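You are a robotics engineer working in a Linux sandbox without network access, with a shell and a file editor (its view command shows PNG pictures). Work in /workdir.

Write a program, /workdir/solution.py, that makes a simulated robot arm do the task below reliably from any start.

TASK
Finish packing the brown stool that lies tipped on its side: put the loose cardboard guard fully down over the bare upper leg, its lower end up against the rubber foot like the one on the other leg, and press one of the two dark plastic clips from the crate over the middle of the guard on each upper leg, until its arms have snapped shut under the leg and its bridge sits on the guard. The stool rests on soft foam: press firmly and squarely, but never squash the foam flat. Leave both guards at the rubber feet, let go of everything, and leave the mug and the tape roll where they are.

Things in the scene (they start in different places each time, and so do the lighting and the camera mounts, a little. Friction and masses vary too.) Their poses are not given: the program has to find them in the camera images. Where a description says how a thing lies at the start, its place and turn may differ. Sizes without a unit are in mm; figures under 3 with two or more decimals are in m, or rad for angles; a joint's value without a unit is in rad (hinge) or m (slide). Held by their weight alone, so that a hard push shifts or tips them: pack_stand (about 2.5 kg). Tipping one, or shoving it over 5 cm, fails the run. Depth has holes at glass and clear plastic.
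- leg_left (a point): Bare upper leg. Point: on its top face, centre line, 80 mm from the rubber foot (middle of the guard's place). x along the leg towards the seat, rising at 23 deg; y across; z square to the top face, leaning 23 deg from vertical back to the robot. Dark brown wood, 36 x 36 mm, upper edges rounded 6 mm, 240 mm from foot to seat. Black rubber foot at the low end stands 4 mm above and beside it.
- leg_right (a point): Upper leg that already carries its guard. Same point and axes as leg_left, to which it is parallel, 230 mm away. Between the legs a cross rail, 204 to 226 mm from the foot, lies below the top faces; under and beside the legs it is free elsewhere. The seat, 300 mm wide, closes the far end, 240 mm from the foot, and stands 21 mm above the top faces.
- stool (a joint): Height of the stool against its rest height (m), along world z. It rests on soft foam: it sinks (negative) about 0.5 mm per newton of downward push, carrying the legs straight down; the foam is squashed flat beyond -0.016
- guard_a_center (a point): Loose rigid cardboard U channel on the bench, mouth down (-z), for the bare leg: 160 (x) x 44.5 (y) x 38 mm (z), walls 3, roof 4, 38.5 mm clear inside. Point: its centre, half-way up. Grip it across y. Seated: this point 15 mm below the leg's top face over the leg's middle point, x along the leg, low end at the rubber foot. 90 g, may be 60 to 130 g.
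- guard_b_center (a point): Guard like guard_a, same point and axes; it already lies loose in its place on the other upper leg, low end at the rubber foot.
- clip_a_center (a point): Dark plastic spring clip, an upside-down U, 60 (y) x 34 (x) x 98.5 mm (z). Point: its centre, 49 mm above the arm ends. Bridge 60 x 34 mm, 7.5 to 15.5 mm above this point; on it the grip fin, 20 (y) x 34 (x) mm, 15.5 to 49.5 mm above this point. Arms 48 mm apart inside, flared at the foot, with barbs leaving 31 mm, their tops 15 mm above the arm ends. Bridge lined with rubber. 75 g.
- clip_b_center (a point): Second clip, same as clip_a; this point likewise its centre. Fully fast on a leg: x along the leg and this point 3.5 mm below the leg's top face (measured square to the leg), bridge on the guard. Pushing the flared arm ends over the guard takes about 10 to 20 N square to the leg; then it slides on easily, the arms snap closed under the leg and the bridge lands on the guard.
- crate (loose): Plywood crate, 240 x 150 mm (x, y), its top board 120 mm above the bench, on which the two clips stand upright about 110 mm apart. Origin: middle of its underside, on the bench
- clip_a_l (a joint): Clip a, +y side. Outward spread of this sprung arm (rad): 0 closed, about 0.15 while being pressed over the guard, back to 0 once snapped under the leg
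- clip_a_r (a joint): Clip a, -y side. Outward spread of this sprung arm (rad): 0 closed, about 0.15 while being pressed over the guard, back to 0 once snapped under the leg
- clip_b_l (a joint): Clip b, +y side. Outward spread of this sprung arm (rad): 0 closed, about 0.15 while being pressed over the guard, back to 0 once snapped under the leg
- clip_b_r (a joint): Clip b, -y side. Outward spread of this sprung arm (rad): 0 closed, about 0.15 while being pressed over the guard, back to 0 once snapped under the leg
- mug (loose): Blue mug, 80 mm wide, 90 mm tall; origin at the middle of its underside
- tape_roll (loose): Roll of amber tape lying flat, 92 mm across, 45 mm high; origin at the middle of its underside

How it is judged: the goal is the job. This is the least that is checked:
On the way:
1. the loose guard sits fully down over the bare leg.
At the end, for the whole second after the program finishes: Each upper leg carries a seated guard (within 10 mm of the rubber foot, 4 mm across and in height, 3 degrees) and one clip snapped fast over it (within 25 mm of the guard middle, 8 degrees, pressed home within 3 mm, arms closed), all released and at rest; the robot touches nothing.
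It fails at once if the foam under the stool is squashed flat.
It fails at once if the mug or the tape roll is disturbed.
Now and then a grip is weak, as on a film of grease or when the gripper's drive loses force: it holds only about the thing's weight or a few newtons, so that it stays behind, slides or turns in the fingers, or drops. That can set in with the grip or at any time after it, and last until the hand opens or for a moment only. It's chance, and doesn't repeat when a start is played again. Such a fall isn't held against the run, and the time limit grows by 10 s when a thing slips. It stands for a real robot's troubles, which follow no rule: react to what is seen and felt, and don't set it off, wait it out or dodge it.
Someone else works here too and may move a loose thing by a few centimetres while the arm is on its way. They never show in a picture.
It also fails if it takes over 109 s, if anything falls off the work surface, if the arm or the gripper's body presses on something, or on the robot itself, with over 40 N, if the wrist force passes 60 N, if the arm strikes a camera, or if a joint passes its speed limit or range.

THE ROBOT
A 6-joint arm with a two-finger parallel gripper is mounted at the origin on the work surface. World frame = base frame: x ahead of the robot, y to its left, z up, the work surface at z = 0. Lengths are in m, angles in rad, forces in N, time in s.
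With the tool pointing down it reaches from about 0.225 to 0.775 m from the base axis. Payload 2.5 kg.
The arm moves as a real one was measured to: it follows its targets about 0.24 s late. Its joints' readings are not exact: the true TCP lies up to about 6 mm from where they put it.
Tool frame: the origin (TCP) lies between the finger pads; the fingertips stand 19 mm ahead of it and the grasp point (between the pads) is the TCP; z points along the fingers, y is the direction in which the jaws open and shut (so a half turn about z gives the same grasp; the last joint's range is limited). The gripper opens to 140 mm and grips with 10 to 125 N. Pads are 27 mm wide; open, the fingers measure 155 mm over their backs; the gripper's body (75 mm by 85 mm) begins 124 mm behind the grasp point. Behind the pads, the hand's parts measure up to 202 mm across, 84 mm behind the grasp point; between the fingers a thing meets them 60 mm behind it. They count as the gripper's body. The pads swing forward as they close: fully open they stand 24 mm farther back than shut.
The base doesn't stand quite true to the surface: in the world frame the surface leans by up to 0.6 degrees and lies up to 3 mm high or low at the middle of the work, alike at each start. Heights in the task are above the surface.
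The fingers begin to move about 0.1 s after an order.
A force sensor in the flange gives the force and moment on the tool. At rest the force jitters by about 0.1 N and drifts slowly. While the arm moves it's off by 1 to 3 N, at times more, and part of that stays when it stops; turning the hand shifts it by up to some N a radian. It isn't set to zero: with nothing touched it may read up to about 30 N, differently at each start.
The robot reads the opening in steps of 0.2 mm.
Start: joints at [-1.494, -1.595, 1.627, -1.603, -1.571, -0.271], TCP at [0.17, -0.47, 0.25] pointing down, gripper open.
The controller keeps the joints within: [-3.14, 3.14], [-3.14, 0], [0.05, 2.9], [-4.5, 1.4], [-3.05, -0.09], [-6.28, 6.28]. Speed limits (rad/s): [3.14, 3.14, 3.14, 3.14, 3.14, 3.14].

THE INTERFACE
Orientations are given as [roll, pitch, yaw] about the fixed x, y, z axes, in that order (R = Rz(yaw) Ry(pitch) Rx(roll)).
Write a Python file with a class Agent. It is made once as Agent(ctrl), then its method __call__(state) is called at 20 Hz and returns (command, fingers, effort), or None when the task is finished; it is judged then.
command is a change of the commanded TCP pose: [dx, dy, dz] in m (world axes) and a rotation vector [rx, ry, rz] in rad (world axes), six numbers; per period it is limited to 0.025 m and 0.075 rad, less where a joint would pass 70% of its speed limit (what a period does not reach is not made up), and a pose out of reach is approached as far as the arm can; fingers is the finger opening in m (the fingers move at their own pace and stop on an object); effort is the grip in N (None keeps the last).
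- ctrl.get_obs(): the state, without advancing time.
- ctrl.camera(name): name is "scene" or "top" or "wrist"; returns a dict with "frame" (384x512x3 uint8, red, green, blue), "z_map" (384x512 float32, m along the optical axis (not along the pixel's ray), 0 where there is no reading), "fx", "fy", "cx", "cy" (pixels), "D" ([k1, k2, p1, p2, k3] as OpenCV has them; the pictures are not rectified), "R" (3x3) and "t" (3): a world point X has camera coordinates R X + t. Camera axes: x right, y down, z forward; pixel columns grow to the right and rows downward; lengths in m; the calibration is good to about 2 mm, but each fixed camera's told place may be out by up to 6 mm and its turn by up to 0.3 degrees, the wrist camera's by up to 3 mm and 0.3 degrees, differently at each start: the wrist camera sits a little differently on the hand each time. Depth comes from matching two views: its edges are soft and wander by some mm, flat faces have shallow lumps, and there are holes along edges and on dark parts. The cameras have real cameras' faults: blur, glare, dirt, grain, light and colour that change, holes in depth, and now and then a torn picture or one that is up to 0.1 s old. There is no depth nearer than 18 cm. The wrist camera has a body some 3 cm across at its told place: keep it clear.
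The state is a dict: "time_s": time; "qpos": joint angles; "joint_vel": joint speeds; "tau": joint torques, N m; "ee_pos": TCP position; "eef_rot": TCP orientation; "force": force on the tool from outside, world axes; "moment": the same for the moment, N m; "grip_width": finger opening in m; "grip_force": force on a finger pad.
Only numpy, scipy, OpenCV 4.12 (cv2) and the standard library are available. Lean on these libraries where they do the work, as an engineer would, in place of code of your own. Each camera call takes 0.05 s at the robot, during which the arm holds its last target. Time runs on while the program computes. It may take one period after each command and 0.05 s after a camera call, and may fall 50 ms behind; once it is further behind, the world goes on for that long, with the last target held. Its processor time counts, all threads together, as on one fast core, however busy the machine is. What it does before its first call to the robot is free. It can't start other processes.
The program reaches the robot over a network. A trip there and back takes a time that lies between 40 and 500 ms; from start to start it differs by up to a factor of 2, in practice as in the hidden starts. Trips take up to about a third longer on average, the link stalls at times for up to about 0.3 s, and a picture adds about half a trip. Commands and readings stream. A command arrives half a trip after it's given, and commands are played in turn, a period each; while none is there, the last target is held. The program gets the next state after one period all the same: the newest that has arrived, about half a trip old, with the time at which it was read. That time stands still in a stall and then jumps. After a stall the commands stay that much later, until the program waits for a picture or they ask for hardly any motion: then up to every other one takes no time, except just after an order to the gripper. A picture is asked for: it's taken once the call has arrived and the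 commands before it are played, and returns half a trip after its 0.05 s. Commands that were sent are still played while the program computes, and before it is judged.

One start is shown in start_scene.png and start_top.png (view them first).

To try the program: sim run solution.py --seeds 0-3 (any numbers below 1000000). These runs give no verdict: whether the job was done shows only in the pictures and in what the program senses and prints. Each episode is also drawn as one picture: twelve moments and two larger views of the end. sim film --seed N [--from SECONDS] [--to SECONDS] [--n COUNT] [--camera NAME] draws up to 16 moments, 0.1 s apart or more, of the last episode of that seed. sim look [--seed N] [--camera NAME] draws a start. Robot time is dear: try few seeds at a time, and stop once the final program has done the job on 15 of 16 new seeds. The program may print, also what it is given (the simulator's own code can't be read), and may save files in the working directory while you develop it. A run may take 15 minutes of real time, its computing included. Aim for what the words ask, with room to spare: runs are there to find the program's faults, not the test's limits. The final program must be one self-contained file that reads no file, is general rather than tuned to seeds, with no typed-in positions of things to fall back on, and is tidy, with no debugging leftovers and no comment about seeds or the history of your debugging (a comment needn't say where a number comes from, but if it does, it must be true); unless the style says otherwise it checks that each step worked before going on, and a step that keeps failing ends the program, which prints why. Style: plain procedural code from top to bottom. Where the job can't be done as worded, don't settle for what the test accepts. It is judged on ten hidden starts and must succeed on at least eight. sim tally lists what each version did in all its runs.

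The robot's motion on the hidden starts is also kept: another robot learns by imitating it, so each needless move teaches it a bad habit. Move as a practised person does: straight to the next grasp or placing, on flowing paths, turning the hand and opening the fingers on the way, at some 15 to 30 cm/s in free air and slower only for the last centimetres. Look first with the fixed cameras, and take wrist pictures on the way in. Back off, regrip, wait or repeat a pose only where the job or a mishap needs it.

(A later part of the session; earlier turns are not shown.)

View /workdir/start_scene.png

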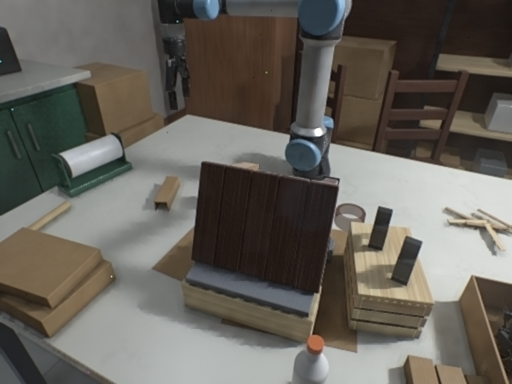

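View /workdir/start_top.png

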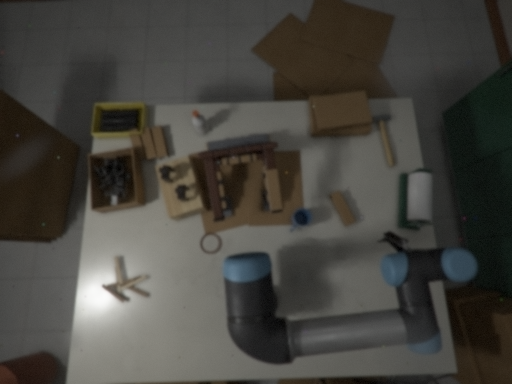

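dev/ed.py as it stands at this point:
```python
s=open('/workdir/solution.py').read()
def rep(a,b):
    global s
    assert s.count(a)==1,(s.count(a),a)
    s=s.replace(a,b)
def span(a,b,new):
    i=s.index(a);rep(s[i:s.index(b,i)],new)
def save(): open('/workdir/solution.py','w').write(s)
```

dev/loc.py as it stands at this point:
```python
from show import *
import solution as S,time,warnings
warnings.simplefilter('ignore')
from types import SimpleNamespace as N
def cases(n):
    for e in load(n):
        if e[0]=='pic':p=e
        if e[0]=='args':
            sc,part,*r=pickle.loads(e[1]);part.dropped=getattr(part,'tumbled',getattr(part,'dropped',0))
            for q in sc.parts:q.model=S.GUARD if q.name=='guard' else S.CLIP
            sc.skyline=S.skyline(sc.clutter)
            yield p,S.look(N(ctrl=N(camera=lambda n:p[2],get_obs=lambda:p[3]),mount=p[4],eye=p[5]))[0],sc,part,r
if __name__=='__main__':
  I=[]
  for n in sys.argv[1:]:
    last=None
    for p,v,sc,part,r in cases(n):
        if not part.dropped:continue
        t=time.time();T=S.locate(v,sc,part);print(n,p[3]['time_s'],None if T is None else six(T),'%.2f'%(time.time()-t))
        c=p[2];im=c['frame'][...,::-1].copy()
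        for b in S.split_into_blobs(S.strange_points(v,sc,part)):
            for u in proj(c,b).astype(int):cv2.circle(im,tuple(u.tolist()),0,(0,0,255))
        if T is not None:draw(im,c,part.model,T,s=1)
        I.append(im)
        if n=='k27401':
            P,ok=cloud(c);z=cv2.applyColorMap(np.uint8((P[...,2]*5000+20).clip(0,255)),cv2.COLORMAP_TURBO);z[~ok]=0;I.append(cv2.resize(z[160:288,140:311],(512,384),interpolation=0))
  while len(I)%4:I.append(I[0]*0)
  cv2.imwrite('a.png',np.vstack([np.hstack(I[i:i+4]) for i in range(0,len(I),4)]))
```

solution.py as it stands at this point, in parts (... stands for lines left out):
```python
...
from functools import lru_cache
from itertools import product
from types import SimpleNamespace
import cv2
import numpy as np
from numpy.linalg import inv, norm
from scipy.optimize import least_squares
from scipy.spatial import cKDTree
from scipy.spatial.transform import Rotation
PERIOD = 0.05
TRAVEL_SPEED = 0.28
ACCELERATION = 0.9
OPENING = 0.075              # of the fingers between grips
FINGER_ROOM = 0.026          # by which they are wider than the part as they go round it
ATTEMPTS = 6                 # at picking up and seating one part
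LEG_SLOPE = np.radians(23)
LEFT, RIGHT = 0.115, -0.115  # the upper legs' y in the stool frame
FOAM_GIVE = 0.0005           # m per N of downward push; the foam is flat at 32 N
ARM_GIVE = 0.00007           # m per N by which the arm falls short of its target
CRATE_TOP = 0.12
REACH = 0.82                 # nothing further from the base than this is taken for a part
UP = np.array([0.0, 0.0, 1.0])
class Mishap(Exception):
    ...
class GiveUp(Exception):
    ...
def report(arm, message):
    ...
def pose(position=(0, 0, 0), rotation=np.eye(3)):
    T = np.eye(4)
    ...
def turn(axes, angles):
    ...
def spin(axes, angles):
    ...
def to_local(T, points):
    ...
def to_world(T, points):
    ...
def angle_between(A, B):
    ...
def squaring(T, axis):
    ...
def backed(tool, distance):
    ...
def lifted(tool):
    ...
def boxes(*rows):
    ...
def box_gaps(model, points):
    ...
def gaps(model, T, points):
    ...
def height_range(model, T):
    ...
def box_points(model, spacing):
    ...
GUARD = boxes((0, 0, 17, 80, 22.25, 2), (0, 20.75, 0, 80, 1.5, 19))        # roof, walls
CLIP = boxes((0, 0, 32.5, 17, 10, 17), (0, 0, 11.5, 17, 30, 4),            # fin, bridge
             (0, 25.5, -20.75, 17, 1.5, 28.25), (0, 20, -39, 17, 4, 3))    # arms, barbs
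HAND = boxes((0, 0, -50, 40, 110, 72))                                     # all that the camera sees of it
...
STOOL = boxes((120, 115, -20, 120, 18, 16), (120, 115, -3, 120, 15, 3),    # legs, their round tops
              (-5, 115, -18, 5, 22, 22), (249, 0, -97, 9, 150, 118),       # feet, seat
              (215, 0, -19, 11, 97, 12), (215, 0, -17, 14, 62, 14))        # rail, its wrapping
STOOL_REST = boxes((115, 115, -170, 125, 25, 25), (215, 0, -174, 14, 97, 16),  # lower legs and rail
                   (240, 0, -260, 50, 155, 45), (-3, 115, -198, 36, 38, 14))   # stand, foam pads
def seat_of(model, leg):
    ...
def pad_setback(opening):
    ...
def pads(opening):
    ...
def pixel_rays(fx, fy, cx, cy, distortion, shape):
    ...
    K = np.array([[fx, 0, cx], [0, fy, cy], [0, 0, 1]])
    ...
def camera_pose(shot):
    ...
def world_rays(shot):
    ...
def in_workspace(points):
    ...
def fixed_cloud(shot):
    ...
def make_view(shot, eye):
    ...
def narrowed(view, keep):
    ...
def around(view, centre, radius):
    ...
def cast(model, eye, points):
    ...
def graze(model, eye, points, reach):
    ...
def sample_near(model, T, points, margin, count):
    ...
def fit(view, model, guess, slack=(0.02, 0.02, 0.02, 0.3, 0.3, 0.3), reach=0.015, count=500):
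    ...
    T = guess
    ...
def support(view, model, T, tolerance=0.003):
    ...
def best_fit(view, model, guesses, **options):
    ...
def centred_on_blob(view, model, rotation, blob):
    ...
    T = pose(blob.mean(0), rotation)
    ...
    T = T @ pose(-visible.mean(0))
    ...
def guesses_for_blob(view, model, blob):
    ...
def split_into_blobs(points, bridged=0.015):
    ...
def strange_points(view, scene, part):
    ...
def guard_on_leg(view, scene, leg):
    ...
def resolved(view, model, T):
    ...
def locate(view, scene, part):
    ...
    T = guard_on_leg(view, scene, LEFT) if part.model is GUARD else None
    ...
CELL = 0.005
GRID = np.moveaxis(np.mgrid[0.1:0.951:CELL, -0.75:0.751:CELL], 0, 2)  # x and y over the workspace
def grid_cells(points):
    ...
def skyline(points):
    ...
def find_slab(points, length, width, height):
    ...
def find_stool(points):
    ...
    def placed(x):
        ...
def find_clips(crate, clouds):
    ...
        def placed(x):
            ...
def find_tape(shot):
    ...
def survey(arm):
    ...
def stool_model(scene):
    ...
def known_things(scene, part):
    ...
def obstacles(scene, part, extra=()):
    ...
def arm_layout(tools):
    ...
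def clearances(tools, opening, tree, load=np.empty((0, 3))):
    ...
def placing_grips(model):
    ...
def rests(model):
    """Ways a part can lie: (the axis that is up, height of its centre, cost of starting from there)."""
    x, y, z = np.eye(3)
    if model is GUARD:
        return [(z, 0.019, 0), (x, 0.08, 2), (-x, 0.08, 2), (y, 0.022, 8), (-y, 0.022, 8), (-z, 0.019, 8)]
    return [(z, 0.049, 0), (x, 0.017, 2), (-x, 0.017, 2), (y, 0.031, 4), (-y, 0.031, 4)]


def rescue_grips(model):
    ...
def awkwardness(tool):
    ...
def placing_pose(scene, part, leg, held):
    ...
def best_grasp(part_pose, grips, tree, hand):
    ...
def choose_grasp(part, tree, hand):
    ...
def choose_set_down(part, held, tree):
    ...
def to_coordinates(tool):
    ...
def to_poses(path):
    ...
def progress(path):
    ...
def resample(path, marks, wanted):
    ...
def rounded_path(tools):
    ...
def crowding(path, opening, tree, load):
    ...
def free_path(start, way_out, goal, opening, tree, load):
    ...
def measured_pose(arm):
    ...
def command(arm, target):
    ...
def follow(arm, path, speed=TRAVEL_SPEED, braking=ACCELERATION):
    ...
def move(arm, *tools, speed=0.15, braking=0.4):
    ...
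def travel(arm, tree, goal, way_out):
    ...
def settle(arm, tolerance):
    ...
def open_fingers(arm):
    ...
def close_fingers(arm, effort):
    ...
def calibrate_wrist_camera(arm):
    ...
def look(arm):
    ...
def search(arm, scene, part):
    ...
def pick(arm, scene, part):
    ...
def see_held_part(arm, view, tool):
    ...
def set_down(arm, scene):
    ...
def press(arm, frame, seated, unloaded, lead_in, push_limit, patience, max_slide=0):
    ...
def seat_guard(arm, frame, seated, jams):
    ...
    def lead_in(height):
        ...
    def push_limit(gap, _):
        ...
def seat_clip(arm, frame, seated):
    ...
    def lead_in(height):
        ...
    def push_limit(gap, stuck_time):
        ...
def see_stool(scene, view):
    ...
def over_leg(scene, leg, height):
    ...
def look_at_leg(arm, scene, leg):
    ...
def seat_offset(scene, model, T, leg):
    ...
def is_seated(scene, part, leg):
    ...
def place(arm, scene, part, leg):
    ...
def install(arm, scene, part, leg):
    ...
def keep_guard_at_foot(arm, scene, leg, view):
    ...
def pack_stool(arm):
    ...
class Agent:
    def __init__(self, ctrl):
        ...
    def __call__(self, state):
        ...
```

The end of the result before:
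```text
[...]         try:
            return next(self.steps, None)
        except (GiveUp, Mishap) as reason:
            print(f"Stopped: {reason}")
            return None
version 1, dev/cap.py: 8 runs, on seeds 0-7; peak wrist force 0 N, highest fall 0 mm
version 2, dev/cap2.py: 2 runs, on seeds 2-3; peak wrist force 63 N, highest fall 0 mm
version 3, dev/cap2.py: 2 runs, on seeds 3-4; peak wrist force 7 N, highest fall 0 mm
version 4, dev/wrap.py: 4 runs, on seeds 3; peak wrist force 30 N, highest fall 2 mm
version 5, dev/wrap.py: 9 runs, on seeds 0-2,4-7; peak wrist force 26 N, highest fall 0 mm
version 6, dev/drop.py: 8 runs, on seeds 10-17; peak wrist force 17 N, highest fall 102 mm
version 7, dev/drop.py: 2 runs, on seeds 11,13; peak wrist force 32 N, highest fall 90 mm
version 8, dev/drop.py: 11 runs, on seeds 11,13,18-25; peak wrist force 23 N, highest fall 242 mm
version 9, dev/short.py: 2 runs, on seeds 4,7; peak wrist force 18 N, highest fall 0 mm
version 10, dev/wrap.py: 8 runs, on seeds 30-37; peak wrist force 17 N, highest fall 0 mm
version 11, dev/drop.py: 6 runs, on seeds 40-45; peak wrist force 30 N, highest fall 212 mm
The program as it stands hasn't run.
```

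```bash
cd /workdir/dev && cat wrap.py drop.py; sed -n 1,80p show.py; ls | head -50; ls logs 2>/dev/null | tail -5
```

```text
import sys,pickle,time,numpy as np
sys.path.insert(0,'/workdir')
import solution as S,warnings;warnings.filterwarnings("ignore","Gimbal")
from scipy.spatial.transform import Rotation as Rot
np.set_printoptions(precision=1,suppress=True,linewidth=200)
def six(T): return np.r_[T[:3,3]*1e3,Rot.from_matrix(T[:3,:3]).as_euler('xyz',degrees=True)]
G={'ph':''}
def rec(*a): pickle.dump(a,G['f']);G['f'].flush()
def say(*a): rec('say',G['arm'].state['time_s'],' '.join(map(str,a)))
def phase(n):
    f=getattr(S,n)
    def g(*a,**k):
        old=G['ph'];G['ph']=n
        try: r=yield from f(*a,**k)
        finally: G['ph']=old
        if n in('press','pick','put_back','stand_on_end'): say(n,'->',r)
        return r
    setattr(S,n,g)
for n in 'press seat_guard seat_clip travel move settle close_fingers open_fingers pick search set_down'.split(): phase(n)
def after(n,h):
    f=getattr(S,n)
    def g(*a,**k):
        t=time.process_time();pre=pickle.dumps(a[1:]) if n=='locate' else None
        r=f(*a,**k);say(n,h(r,*a),'cpu %.2f'%(time.process_time()-t))
        if pre: rec('args',pre)
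        return r
    setattr(S,n,g)
def h1(r,v,sc,p,*a):
    if r is not None: rec('fit',p.model,r);return six(r),six(p.pose)
def h2(r,arm,v,tool): rec('fit',arm.part.model,tool@arm.held);return r,six(arm.held)
def h3(r,sc,v): rec('fit',S.stool_model(sc),sc.stool);return r,six(sc.stool)
def h4(r,sc,p,leg): rec('fit',p.model,p.pose);return r,six(np.linalg.inv(sc.stool@S.seat_of(p.model,leg))@p.pose)
after('locate',h1);after('see_held_part',h2);after('see_stool',h3);after('is_seated',h4)
after('guard_on_leg',lambda r,v,sc,leg: None if r is None else six(np.linalg.inv(sc.stool)@r))
class C:
    def __init__(s,c): s.c=c;s.get_obs=c.get_obs
    def camera(s,n):
        r=s.c.camera(n);a=G['arm'];rec('pic',n,r,s.c.get_obs(),getattr(a,'mount',None),getattr(a,'eye',None));return r
class Agent(S.Agent):
    def __init__(s,c):
        super().__init__(C(c));G['arm']=s.arm
        n='%d'%(abs(s.arm.state['force'][1])*1e4);G['f']=open('/workdir/dev/log/'+n,'wb');print('log',n)
    def __call__(s,st):
        weak=bool(s.arm.part) and st['grip_force']<.6*s.arm.effort
        if weak!=G.get('weak',False): G['weak']=weak;print('   weak',weak,st['time_s'],G['ph'],round(st['grip_force'],1),st['ee_pos']*1e3)
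        r=super().__call__(st);rec('st',st,s.arm.target,G['ph']);return r
import sys,pickle,time,numpy as np
sys.path.insert(0,'/workdir')
import solution as S,warnings;warnings.filterwarnings("ignore","Gimbal")
from scipy.spatial.transform import Rotation as Rot
np.set_printoptions(precision=1,suppress=True,linewidth=200)
def six(T): return np.r_[T[:3,3]*1e3,Rot.from_matrix(T[:3,:3]).as_euler('xyz',degrees=True)]
G={'ph':''}
def rec(*a): pickle.dump(a,G['f']);G['f'].flush()
def say(*a): rec('say',G['arm'].state['time_s'],' '.join(map(str,a)))
def phase(n):
    f=getattr(S,n)
    def g(*a,**k):
        old=G['ph'];G['ph']=n
        try: r=yield from f(*a,**k)
        finally: G['ph']=old
        if n in('press','pick','put_back','stand_on_end'): say(n,'->',r)
        return r
    setattr(S,n,g)
for n in 'press seat_guard seat_clip travel move settle close_fingers open_fingers pick search set_down'.split(): phase(n)
def after(n,h):
    f=getattr(S,n)
    def g(*a,**k):
        t=time.process_time();pre=pickle.dumps(a[1:]) if n=='locate' else None
        r=f(*a,**k);say(n,h(r,*a),'cpu %.2f'%(time.process_time()-t))
        if pre: rec('args',pre)
        return r
    setattr(S,n,g)
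def h1(r,v,sc,p,*a):
    if r is not None: rec('fit',p.model,r);return six(r),six(p.pose)
def h2(r,arm,v,tool): rec('fit',arm.part.model,tool@arm.held);return r,six(arm.held)
def h3(r,sc,v): rec('fit',S.stool_model(sc),sc.stool);return r,six(sc.stool)
def h4(r,sc,p,leg): rec('fit',p.model,p.pose);return r,six(np.linalg.inv(sc.stool@S.seat_of(p.model,leg))@p.pose)
after('locate',h1);after('see_held_part',h2);after('see_stool',h3);after('is_seated',h4)
after('guard_on_leg',lambda r,v,sc,leg: None if r is None else six(np.linalg.inv(sc.stool)@r))
class C:
    def __init__(s,c): s.c=c;s.get_obs=c.get_obs
    def camera(s,n):
        r=s.c.camera(n);a=G['arm'];rec('pic',n,r,s.c.get_obs(),getattr(a,'mount',None),getattr(a,'eye',None));return r
class Agent(S.Agent):
    def __init__(s,c):
        super().__init__(C(c));G['arm']=s.arm
        n='%d'%(abs(s.arm.state['force'][1])*1e4);G['f']=open('/workdir/dev/log/'+n,'wb');print('log',n)
    def __call__(s,st):
        weak=bool(s.arm.part) and st['grip_force']<.6*s.arm.effort
        if weak!=G.get('weak',False): G['weak']=weak;print('   weak',weak,st['time_s'],G['ph'],round(st['grip_force'],1),st['ee_pos']*1e3)
        r=super().__call__(st);rec('st',st,s.arm.target,G['ph']);return r
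Base=Agent
class Agent(Base):
    def __init__(s,c):
        super().__init__(c);r=np.random.default_rng(int(abs(s.arm.state['force'][1])*1e4))
        s.kind=['guard','clip'][r.integers(2)];s.at=int(r.integers(14,44));s.n=0;print('drop',s.kind,s.at)
        f=S.install
        def g(arm,sc,part,*a):
            v=yield from f(arm,sc,part,*a)
            if s.n>s.at: raise S.GiveUp('test over, RECOVERED')
            return v
        S.install=g
    def __call__(s,st):
        r=super().__call__(st)
        if s.n or (s.arm.part and s.arm.part.name==s.kind): s.n+=1
        if r is not None and s.at<s.n<=s.at+5: r=(r[0],s.arm.part_width+.012,r[2])
        return r
import sys;sys.path.insert(0,'/workdir')
from u import *
def load(n):
    f=open('/workdir/dev/log/'+n,'rb');L=[]
    while 1:
        try:L.append(pickle.load(f))
        except Exception:return L
if __name__=='__main__':
    L=load(sys.argv[1]);mode=sys.argv[2]
    t0,t1=map(float,sys.argv[3:5]) if len(sys.argv)>3 else (0,999)
    I=[];St=np.eye(4);k=0;t=0;f0=0
    np.set_printoptions(precision=1)
    for e in L:
        if e[0]=='st':t=e[1]['time_s']
        if e[0]=='fit' and len(e[1])>8:St=e[2]
        if e[0]=='pic':f0=e[3]['force']
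        if not t0<=t<=t1: continue
        if e[0]=='say' and 's' in mode:print('%.2f'%e[1],e[2].replace('array','').replace('  ',' '))
        if e[0]=='pic' and e[1]=='wrist' and e[4] is not None:
            c=e[2];I.append(c['frame'][...,::-1].copy());Rt=np.array(c['R']).T@e[4][:3,:3].T;sh=Rt@(e[5]-e[4][:3,3]);cv2.putText(I[-1],'%.1f'%t,(5,20),0,.6,(0,0,255),2)
        if e[0]=='fit' and I:draw(I[-1],c,e[1],e[2],s=1,shift=sh)
        if e[0]=='st' and ('a' in mode or 'f' in mode and e[3] in('press','seat_guard','seat_clip','open_fingers')):
            k+=1
            if k%2==0:s=e[1];print('   %.2f'%t,e[3],(e[2][:3,3]-St[:3,3])@St[:3,:3]*1e3,(s['ee_pos']-St[:3,3])@St[:3,:3]*1e3,(s['force']-f0)@St[:3,:3],'Fz %.1f w %.1f g %.0f'%((s['force']-f0)[2],s['grip_width']*1e3,s['grip_force']))
    if 'p' in mode:
        while len(I)%3:I.append(I[0]*0)
        cv2.imwrite('/workdir/dev/a.png',np.vstack([np.hstack(I[i:i+3]) for i in range(0,min(len(I),15),3)]))
def views(n):
    import solution as S
    from types import SimpleNamespace as N
    for e in load(n):
        if e[0]=='pic' and e[1]=='wrist' and e[4] is not None:
            yield (e[3]['time_s'],e[2],*S.look(N(ctrl=N(camera=lambda n:e[2],get_obs=lambda:e[3]),mount=e[4],eye=e[5])))
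a.png
a.py
b.png
b.py
c.py
cap.py
cap2.py
coarse.py
d.py
d0
d1
drop.py
e.py
ed.py
f.py
g.py
keep
loc.py
log
off.py
out.txt
paths.py
s.png
short.py
show.py
sm.py
t.png
u.py
vis.py
wrap.py
```

```bash
cd /workdir/dev && python3 show.py 42095 s | tail -30 | cut -c1-200; cat c.py
```

```text
9.92 see_stool (np.True_, ([556.3, -48.3, 197.8, -0.8, -23.3,  6.1])) cpu 0.10
13.11 press -> True
14.40 guard_on_leg [ 79.2 115.3 -15.6  0.1 -0.2  0.1] cpu 0.03
14.40 locate (([623.1, 74.7, 213.4, -0.7, -23.6,  6.2]), ([624.3, 74.7, 212.2, -0.7, -23.4,  6.1])) cpu 0.03
14.40 is_seated (np.True_, ([-0.8, 0.3, -0.6, 0.1, -0.2, 0.1])) cpu 0.00
14.40 is_seated (np.True_, ([-0.8, 0.3, -0.6, 0.1, -0.2, 0.1])) cpu 0.00
17.04 locate (([ 539.9, -260.5, 169.8,  0. ,  0. , 105.3]), ([ 540.4, -260.7, 169. ,  0. ,  0. , 114.3])) cpu 0.04
18.86 pick -> True
21.86 locate (([643. , -82.1, 52.8, 180. ,  0. , 107.1]), ([572.6, -71.3, 308.2, -7.2, 11.2, 150.5])) cpu 0.33
21.86 is_seated (np.False_, ([ -61.6, -155.7, -162.9, -157.2,  -5.1, 100.1])) cpu 0.00
24.65 locate (([642.8, -79.2, 51.8, 180. ,  0. , 107.4]), ([643. , -82.1, 52.8, 180. ,  0. , 107.1])) cpu 0.05
26.30 pick -> False
26.89 locate (([ 641.3, -79.8,  51.9, -180. ,  0. , 107.1]), ([642.8, -79.2, 51.8, 180. ,  0. , 107.4])) cpu 0.44
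26.89 is_seated (np.False_, ([ -63.3, -153.2, -163.1, -157.2,  -5.1, 100.2])) cpu 0.00
28.68 locate (([642.5, -79.4, 51.9, 180. ,  0. , 107.5]), ([ 641.3, -79.8,  51.9, -180. ,  0. , 107.1])) cpu 0.05
30.38 pick -> False
31.03 locate (([640.5, -80.1, 51.9, 180. ,  0. , 108.5]), ([642.5, -79.4, 51.9, 180. ,  0. , 107.5])) cpu 0.45
31.03 is_seated (np.False_, ([ -64.1, -153.4, -162.8, -157.3,  -5.6, 101.4])) cpu 0.00
32.81 locate (([641.9, -79.6, 51.8, 180. ,  0. , 107.6]), ([640.5, -80.1, 51.9, 180. ,  0. , 108.5])) cpu 0.05
34.52 pick -> False
35.23 locate (([640.1, -80.3, 52. , 180. ,  0. , 108.3]), ([641.9, -79.6, 51.8, 180. ,  0. , 107.6])) cpu 0.43
35.23 is_seated (np.False_, ([ -64.4, -153.6, -162.6, -157.3,  -5.5, 101.2])) cpu 0.00
37.06 locate (([641.4, -79.9, 51.9, 180. ,  0. , 107.6]), ([640.1, -80.3, 52. , 180. ,  0. , 108.3])) cpu 0.05
38.75 pick -> False
39.39 locate (([639.1, -80.7, 52. , 180. ,  0. , 108.1]), ([641.4, -79.9, 51.9, 180. ,  0. , 107.6])) cpu 0.43
39.39 is_seated (np.False_, ([ -65.4, -153.9, -162.2, -157.3,  -5.5, 101. ])) cpu 0.00
41.12 locate (([641.4, -79.8, 51.8, 180. ,  0. , 107.8]), ([639.1, -80.7, 52. , 180. ,  0. , 108.1])) cpu 0.05
42.70 pick -> False
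43.31 locate (([639.3, -80.5, 52. , 180. ,  0. , 107.6]), ([641.4, -79.8, 51.8, 180. ,  0. , 107.8])) cpu 0.43
43.31 is_seated (np.False_, ([ -65.2, -153.7, -162.2, -157.2,  -5.3, 100.6])) cpu 0.00
from loc import *
p,v,sc,part,r=list(cases('k27401'))[1]
inv=np.linalg.inv
for part in sc.parts[:2]:
  tr=S.obstacles(sc,part);old=part.pose;part.grips=[(c+S.awkwardness(S.placing_pose(sc,part,S.LEFT,inv(g))),g,w) for c,g,w in S.placing_grips(part.model)]
  for up,h,_ in S.rests(part.model)[1::2]:
    for xy,yaw in[((.4,.33),0),((.4,.33),1.6),((.55,.35),3.1),((.55,.35),-1.6),((.42,.02),.8),((.55,.02),2.4)]:
        part.pose=S.pose((*xy,h),S.turn('z',yaw)@Rot.align_vectors(S.UP,up)[0].as_matrix());o=[];t=time.time()
        try:
            for k in range(4):
                g,w,d=S.choose_grasp(part,tr);held=inv(g)@part.pose
                if d: o.append('place %.1f %.1f tilt %.0f'%(*[S.awkwardness(S.placing_pose(sc,part,l,held)) for l in(S.LEFT,S.RIGHT)],np.degrees(np.arccos(-g[2,2]))));break
                part.pose=S.choose_set_down(part,held,tr)@held;o.append((part.pose[:3,3].round(2),part.pose[2,:3].round()))
        except Exception as e:o.append(repr(e))
        print(part.name,up,xy,yaw,o,'%.1f'%(time.time()-t))
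  part.pose=old
```

```bash
cd /workdir/dev && cp ../solution.py keep/sol_before_final.py 2>/dev/null; python3 - <<'E'
from ed import *
rep("""    return [(z, 0.049, 0), (x, 0.017, 2), (-x, 0.017, 2), (y, 0.031, 4), (-y, 0.031, 4)]""",
"""    return [(z, 0.049, 0), (x, 0.017, 2), (-x, 0.017, 2), (y, 0.031, 4), (-y, 0.031, 4), (-z, 0.05, 8)]""")
save()
E
cat > c2.py <<'E'
from loc import *
inv=np.linalg.inv
C=list(cases('42095'))
p,v,sc,part,r=C[4]
print(part.name,r.round(2))
tr=S.obstacles(sc,part)
hand=S.pose((.5,0,.3),S.turn('x',np.pi))
for P in [r]+[S.pose((*xy,.05),S.turn('z',yaw)@S.turn('x',np.pi)) for xy,yaw in[((.4,.33),0),((.4,.33),1.6),((.55,.35),3.1),((.42,.02),.8),((.55,.02),2.4)]]:
        part.pose=P;o=[];t=time.time()
        try:
            for k in range(4):
                g,w,d=S.choose_grasp(part,tr,hand);held=inv(g)@part.pose
                if d: o.append('place tilt %.0f'%(np.degrees(np.arccos(-g[2,2]))));break
                part.pose=S.choose_set_down(part,held,tr)@held;o.append((w,part.pose[:3,3].round(2),part.pose[2,:3].round()))
        except Exception as e:o.append(repr(e))
        print(o,'%.1f'%(time.time()-t))
E
python3 c2.py
```

```text
Traceback (most recent call last):
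  File "/workdir/dev/c2.py", line 5, in <module>
    print(part.name,r.round(2))
                    ^^^^^^^
AttributeError: 'list' object has no attribute 'round'. Did you mean: 'count'?
```

```bash
cd /workdir/dev && cat loc.py | head -20; sed -i 's/^print(part.name,r.round(2))/r=S.locate(v,sc,part);print(part.name,r.round(2))/' c2.py; python3 c2.py
```

```text
from show import *
import solution as S,time,warnings
warnings.simplefilter('ignore')
from types import SimpleNamespace as N
def cases(n):
    for e in load(n):
        if e[0]=='pic':p=e
        if e[0]=='args':
            sc,part,*r=pickle.loads(e[1]);part.dropped=getattr(part,'tumbled',getattr(part,'dropped',0))
            for q in sc.parts:q.model=S.GUARD if q.name=='guard' else S.CLIP
            sc.skyline=S.skyline(sc.clutter)
            yield p,S.look(N(ctrl=N(camera=lambda n:p[2],get_obs=lambda:p[3]),mount=p[4],eye=p[5]))[0],sc,part,r
if __name__=='__main__':
  I=[]
  for n in sys.argv[1:]:
    last=None
    for p,v,sc,part,r in cases(n):
        if not part.dropped:continue
        t=time.time();T=S.locate(v,sc,part);print(n,p[3]['time_s'],None if T is None else six(T),'%.2f'%(time.time()-t))
        c=p[2];im=c['frame'][...,::-1].copy()
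clip [[-0.3   0.95 -0.    0.64]
 [ 0.95  0.3   0.   -0.08]
 [-0.   -0.   -1.    0.05]
 [ 0.    0.    0.    1.  ]]
[(0.06, array([ 0.3 , -0.4 ,  0.05]), array([ 0.,  0., -1.])), (0.06, array([ 0.3 , -0.4 ,  0.02]), array([-1.,  0.,  0.])), 'place tilt 60'] 0.2
[(0.06, array([0.3 , 0.4 , 0.02]), array([-1., -0.,  0.])), 'place tilt 60'] 0.1
[(0.06, array([0.3 , 0.4 , 0.02]), array([-1.,  0.,  0.])), 'place tilt 60'] 0.1
[(0.06, array([0.3 , 0.4 , 0.02]), array([ 1., -0.,  0.])), 'place tilt 60'] 0.1
[(0.06, array([0.2 , 0.35, 0.02]), array([ 1., -0.,  0.])), 'place tilt 60'] 0.1
[(0.06, array([0.3 , 0.4 , 0.02]), array([1., 0., 0.])), 'place tilt 60'] 0.1
```

```bash
cd /workdir && awk 'length>110{print FILENAME": "FNR}' solution.py; python3 - <<'E'
import ast,re,collections
src=open('/workdir/solution.py').read();t=ast.parse(src)
names=[n.name for n in t.body if isinstance(n,(ast.FunctionDef,ast.ClassDef))]+[x.id for n in t.body if isinstance(n,ast.Assign) for tg in n.targets for x in ast.walk(tg) if isinstance(x,ast.Name)]
print([n for n in names if len(re.findall(r'\b'+n+r'\b',src))<2])
print(re.findall(r'.*(?:seed|debug|open\().*',src))
E
md5sum solution.py; sim run solution.py --seeds 100-103
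```

```text
['Agent']
[]
8a4a112634decc1ee3c6efa40b3085a7  solution.py
seed 100: ran (40.58 s, 1.44 s of it while the program computed)
  peaks (forces smoothed over 0.04 s; joint_speed as a share of its limit): {'wrist_N': 15.04, 'joint_speed': 0.23}
  printed:
    The stool is packed.
seed 101: ran (49.51 s, 1.77 s of it while the program computed)
  peaks (forces smoothed over 0.04 s; joint_speed as a share of its limit): {'wrist_N': 16.58, 'joint_speed': 0.32}
  printed:
    34.3 s: the clip slipped out of the fingers
    The stool is packed.
seed 102: ran (42.71 s, 1.41 s of it while the program computed)
  peaks (forces smoothed over 0.04 s; joint_speed as a share of its limit): {'wrist_N': 12.94, 'joint_speed': 0.51}; upsets: ['guard_a was moved 26 mm at 4.7 s']
  printed:
    The stool is packed.
seed 103: ran (43.8 s, 1.47 s of it while the program computed)
  peaks (forces smoothed over 0.04 s; joint_speed as a share of its limit): {'wrist_N': 17.43, 'joint_speed': 0.55}; upsets: ['guard_a was moved 18 mm at 5.0 s']
  printed:
    The stool is packed.
seed 100 drawn, picture: /workdir/pics/film_66_100.png
seed 101 drawn, picture: /workdir/pics/film_66_101.png
seed 102 drawn, picture: /workdir/pics/film_66_102.png
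seed 103 drawn, picture: /workdir/pics/film_66_103.png
4 run
```

View /workdir/pics/film_66_101.png

View /workdir/pics/film_66_100.png

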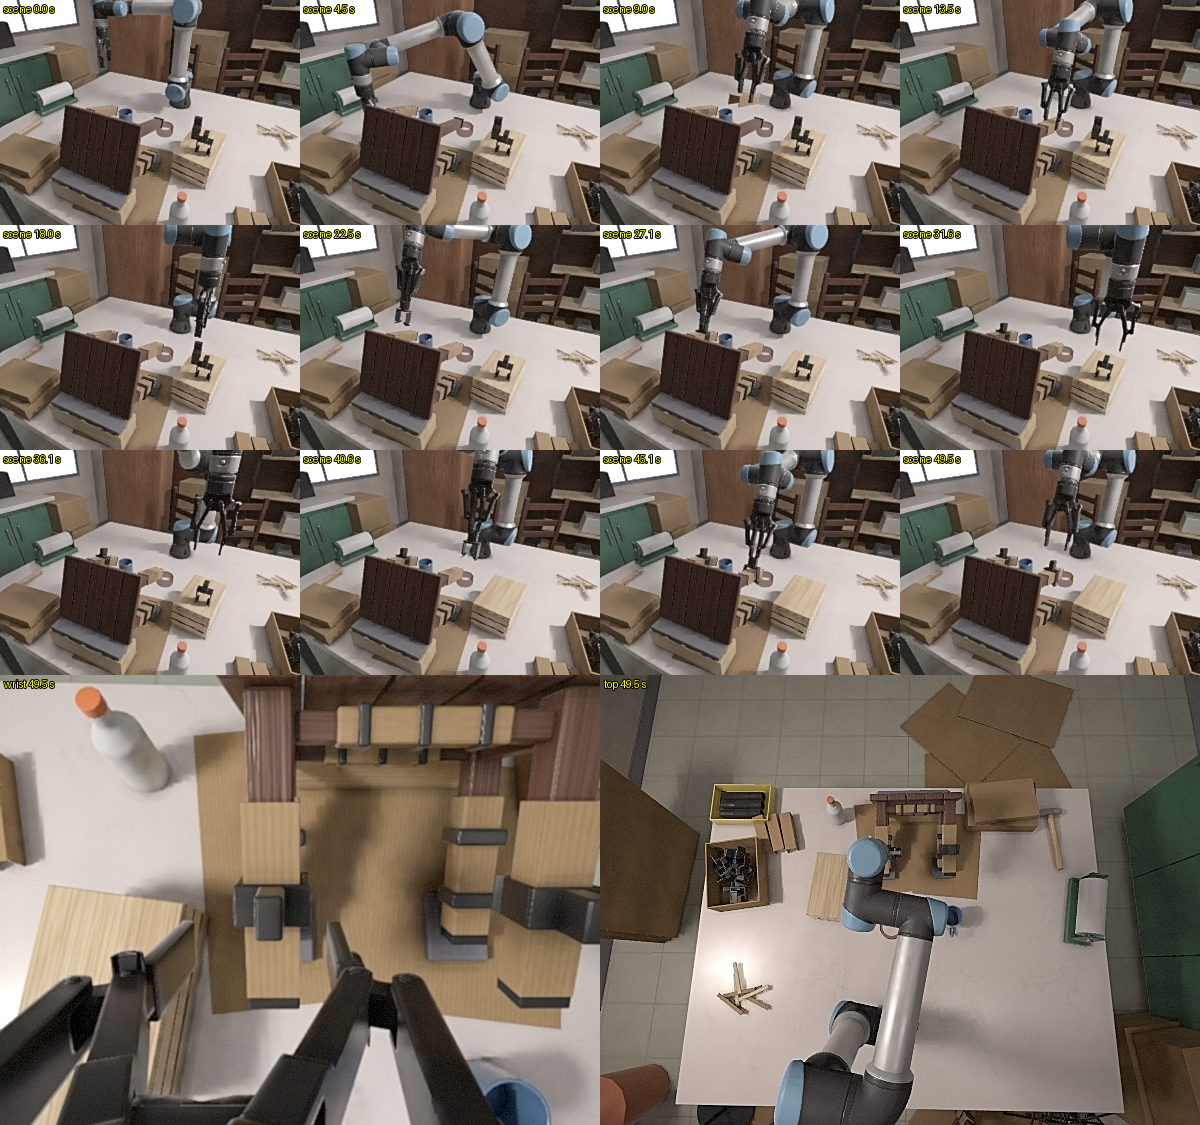

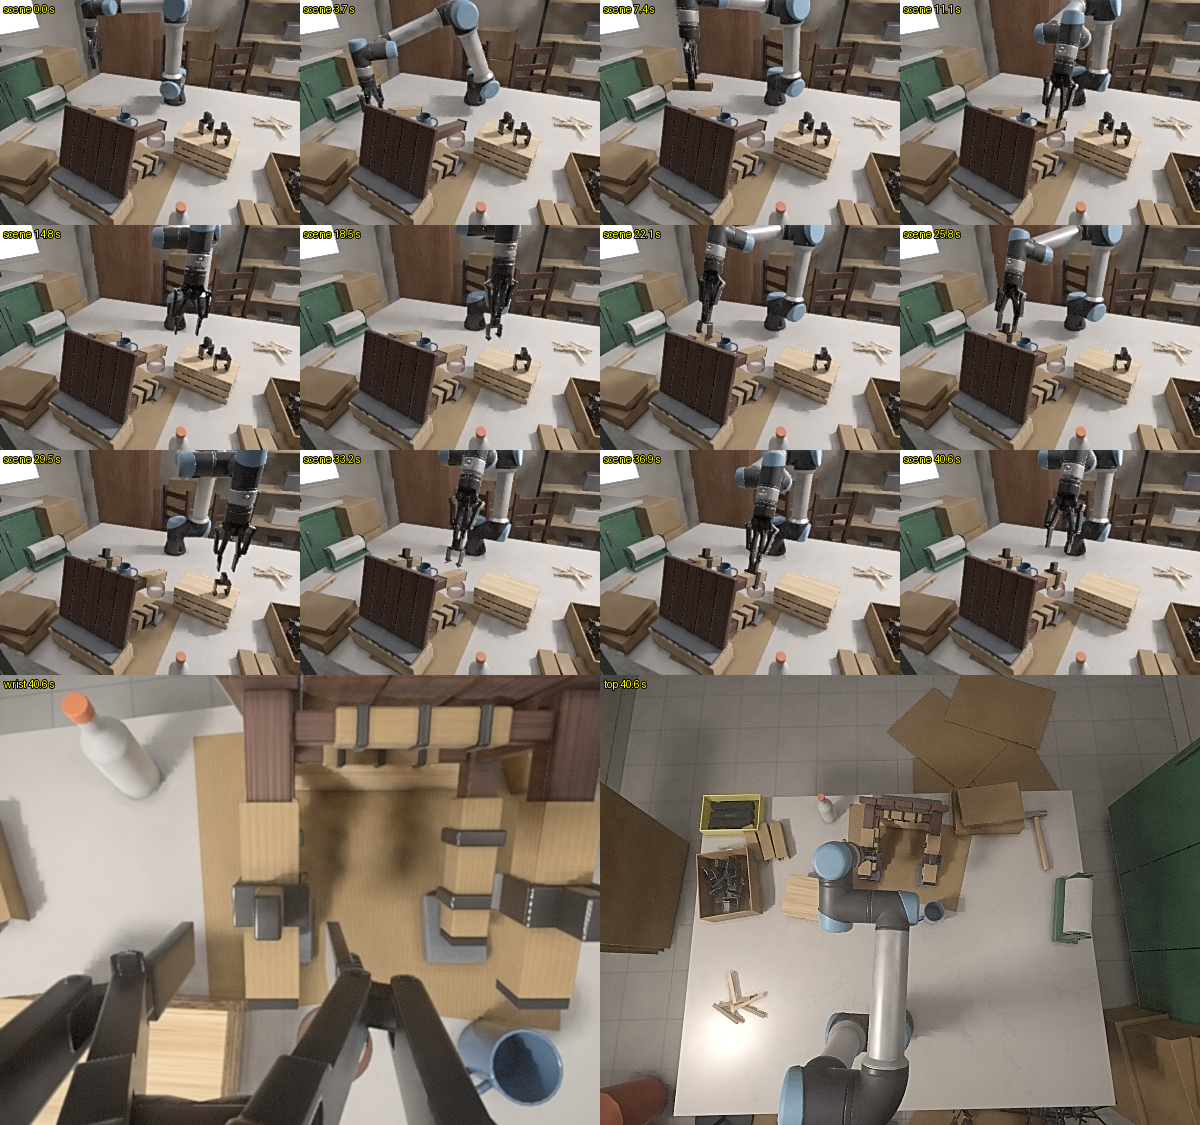

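```bash
cd /workdir && sim run solution.py --seeds 104-109
```

```text
seed 104: ran (43.7 s, 1.41 s of it while the program computed)
  peaks (forces smoothed over 0.04 s; joint_speed as a share of its limit): {'wrist_N': 17.99, 'joint_speed': 0.3}
  printed:
    The stool is packed.
seed 105: ran (44.3 s, 1.43 s of it while the program computed)
  peaks (forces smoothed over 0.04 s; joint_speed as a share of its limit): {'wrist_N': 17.17, 'joint_speed': 0.51}; upsets: ['guard_a was moved 29 mm at 4.7 s']
  printed:
    The stool is packed.
seed 106: ran (43.3 s, 1.42 s of it while the program computed)
  peaks (forces smoothed over 0.04 s; joint_speed as a share of its limit): {'wrist_N': 21.94, 'joint_speed': 0.44}
  printed:
    The stool is packed.
seed 107: ran (47.48 s, 1.43 s of it while the program computed)
  peaks (forces smoothed over 0.04 s; joint_speed as a share of its limit): {'wrist_N': 18.98, 'joint_speed': 0.38}
  printed:
    The stool is packed.
seed 108: ran (43.73 s, 1.44 s of it while the program computed)
  peaks (forces smoothed over 0.04 s; joint_speed as a share of its limit): {'wrist_N': 16.18, 'joint_speed': 0.33}; upsets: ['guard_a was moved 27 mm at 4.9 s']
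  printed:
    The stool is packed.
seed 109: ran (40.25 s, 1.46 s of it while the program computed)
  peaks (forces smoothed over 0.04 s; joint_speed as a share of its limit): {'wrist_N': 15.13, 'joint_speed': 0.31}
  printed:
    The stool is packed.
seed 104 drawn, picture: /workdir/pics/film_72_104.png
seed 105 drawn, picture: /workdir/pics/film_72_105.png
seed 106 drawn, picture: /workdir/pics/film_72_106.png
seed 107 drawn, picture: /workdir/pics/film_72_107.png
seed 108 drawn, picture: /workdir/pics/film_72_108.png
seed 109 drawn, picture: /workdir/pics/film_72_109.png
6 run
```

```bash
cd /workdir && cat > dev/ends.py <<'E'
import cv2,glob,sys,numpy as np
I=[]
for s in sys.argv[1:]:
    im=cv2.imread(sorted(glob.glob(f'/workdir/pics/film_*_{s}.png'))[-1])[675:,:600].copy()
    cv2.putText(im,s,(10,45),0,1,(0,0,255),2);I.append(cv2.resize(im,(480,360),interpolation=cv2.INTER_AREA))
while len(I)%4:I.append(I[0]*0)
cv2.imwrite('/workdir/dev/a.png',np.vstack([np.hstack(I[i:i+4]) for i in range(0,len(I),4)]))
E
python3 dev/ends.py 102 103 104 105 106 107 108 109
```

View /workdir/dev/a.png

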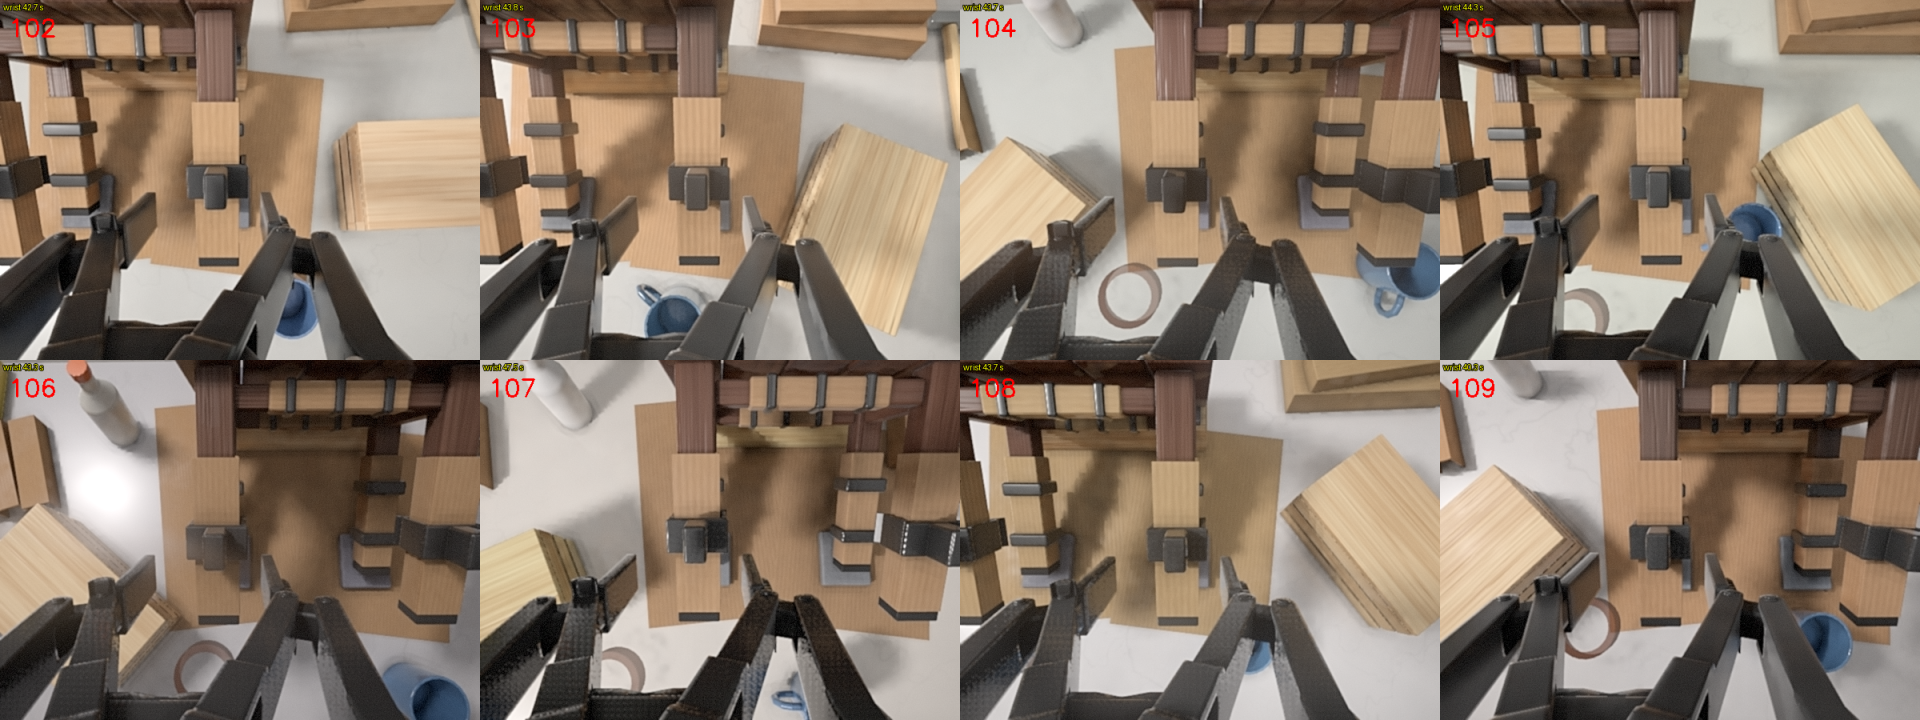

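```bash
cd /workdir && sim run solution.py --seeds 110-115 && python3 dev/ends.py 110 111 112 113 114 115
```

View /workdir/dev/a.png

```text
seed 110: ran (48.72 s, 1.57 s of it while the program computed)
  peaks (forces smoothed over 0.04 s; joint_speed as a share of its limit): {'wrist_N': 15.94, 'joint_speed': 0.3}
  printed:
    The stool is packed.
seed 111: ran (42.48 s, 1.4 s of it while the program computed)
  peaks (forces smoothed over 0.04 s; joint_speed as a share of its limit): {'wrist_N': 16.15, 'joint_speed': 0.51}
  printed:
    The stool is packed.
seed 112: ran (48.44 s, 1.74 s of it while the program computed)
  peaks (forces smoothed over 0.04 s; joint_speed as a share of its limit): {'wrist_N': 18.35, 'joint_speed': 0.25}
  printed:
    38.5 s: the clip has turned in the fingers
    The stool is packed.
seed 113: ran (47.34 s, 1.42 s of it while the program computed)
  peaks (forces smoothed over 0.04 s; joint_speed as a share of its limit): {'wrist_N': 15.78, 'joint_speed': 0.48}
  printed:
    The stool is packed.
seed 114: ran (41.71 s, 1.43 s of it while the program computed)
  peaks (forces smoothed over 0.04 s; joint_speed as a share of its limit): {'wrist_N': 15.25, 'joint_speed': 0.51}
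  printed:
    The stool is packed.
seed 115: ran (45.42 s, 1.66 s of it while the program computed)
  peaks (forces smoothed over 0.04 s; joint_speed as a share of its limit): {'wrist_N': 15.8, 'joint_speed': 0.31}
  printed:
    The stool is packed.
seed 110 drawn, picture: /workdir/pics/film_78_110.png
seed 111 drawn, picture: /workdir/pics/film_78_111.png
seed 112 drawn, picture: /workdir/pics/film_78_112.png
seed 113 drawn, picture: /workdir/pics/film_78_113.png
seed 114 drawn, picture: /workdir/pics/film_78_114.png
seed 115 drawn, picture: /workdir/pics/film_78_115.png
6 run
```

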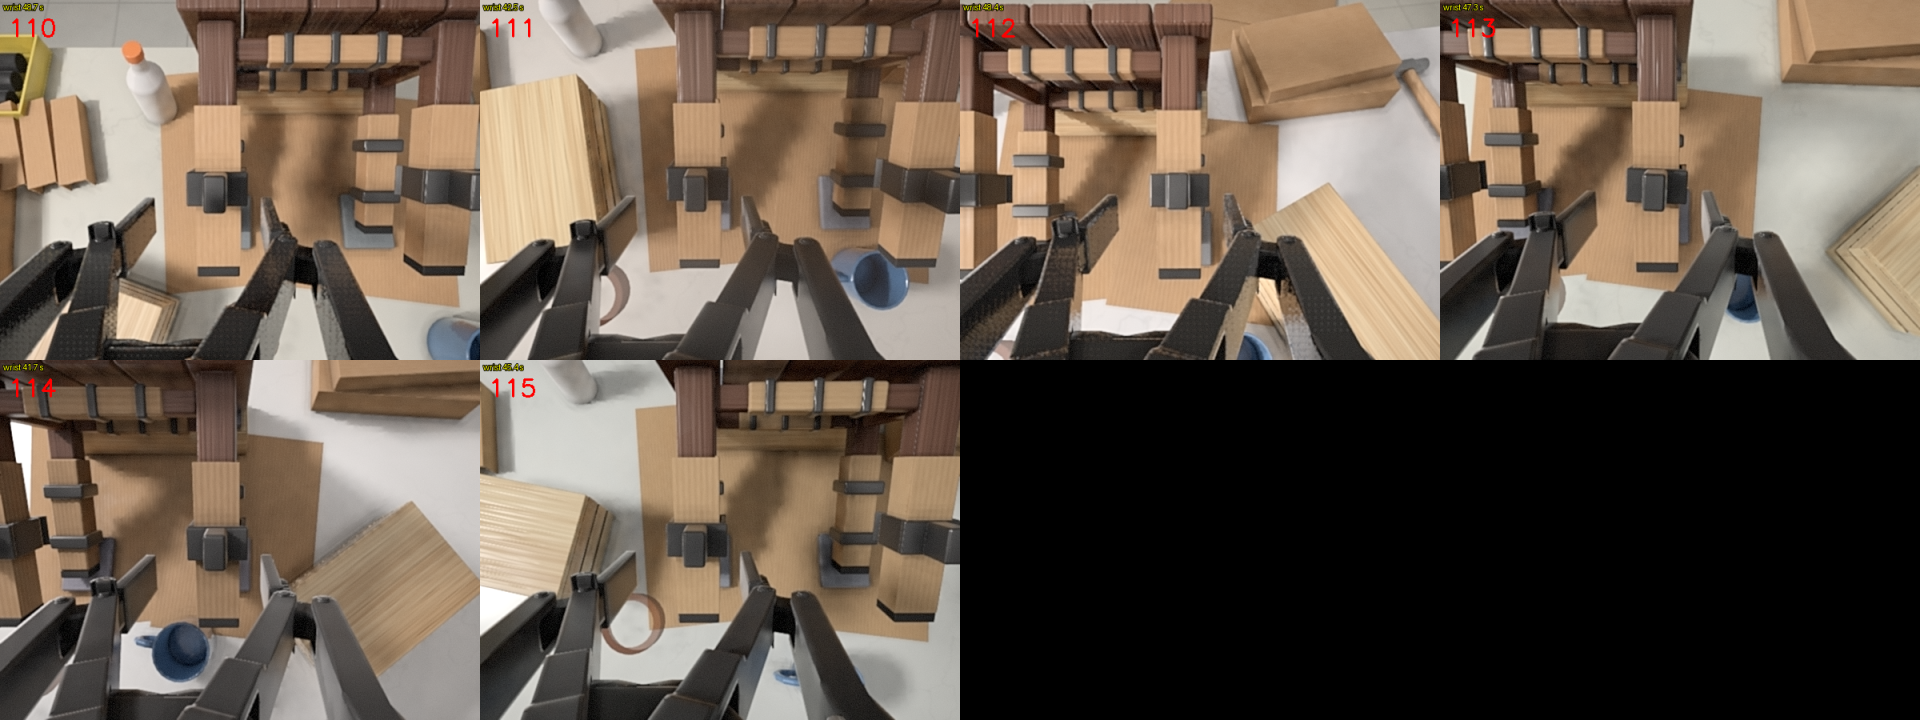

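```bash
cd /workdir && md5sum solution.py && sim tally
```

```text
8a4a112634decc1ee3c6efa40b3085a7  solution.py
version 1, dev/cap.py: 8 runs, on seeds 0-7; peak wrist force 0 N, highest fall 0 mm
version 2, dev/cap2.py: 2 runs, on seeds 2-3; peak wrist force 63 N, highest fall 0 mm
version 3, dev/cap2.py: 2 runs, on seeds 3-4; peak wrist force 7 N, highest fall 0 mm
version 4, dev/wrap.py: 4 runs, on seeds 3; peak wrist force 30 N, highest fall 2 mm
version 5, dev/wrap.py: 9 runs, on seeds 0-2,4-7; peak wrist force 26 N, highest fall 0 mm
version 6, dev/drop.py: 8 runs, on seeds 10-17; peak wrist force 17 N, highest fall 102 mm
version 7, dev/drop.py: 2 runs, on seeds 11,13; peak wrist force 32 N, highest fall 90 mm
version 8, dev/drop.py: 11 runs, on seeds 11,13,18-25; peak wrist force 23 N, highest fall 242 mm
version 9, dev/short.py: 2 runs, on seeds 4,7; peak wrist force 18 N, highest fall 0 mm
version 10, dev/wrap.py: 8 runs, on seeds 30-37; peak wrist force 17 N, highest fall 0 mm
version 11, dev/drop.py: 6 runs, on seeds 40-45; peak wrist force 30 N, highest fall 212 mm
version 12, solution.py as it stands: 16 runs, on seeds 100-115; peak wrist force 22 N, highest fall 0 mm
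```

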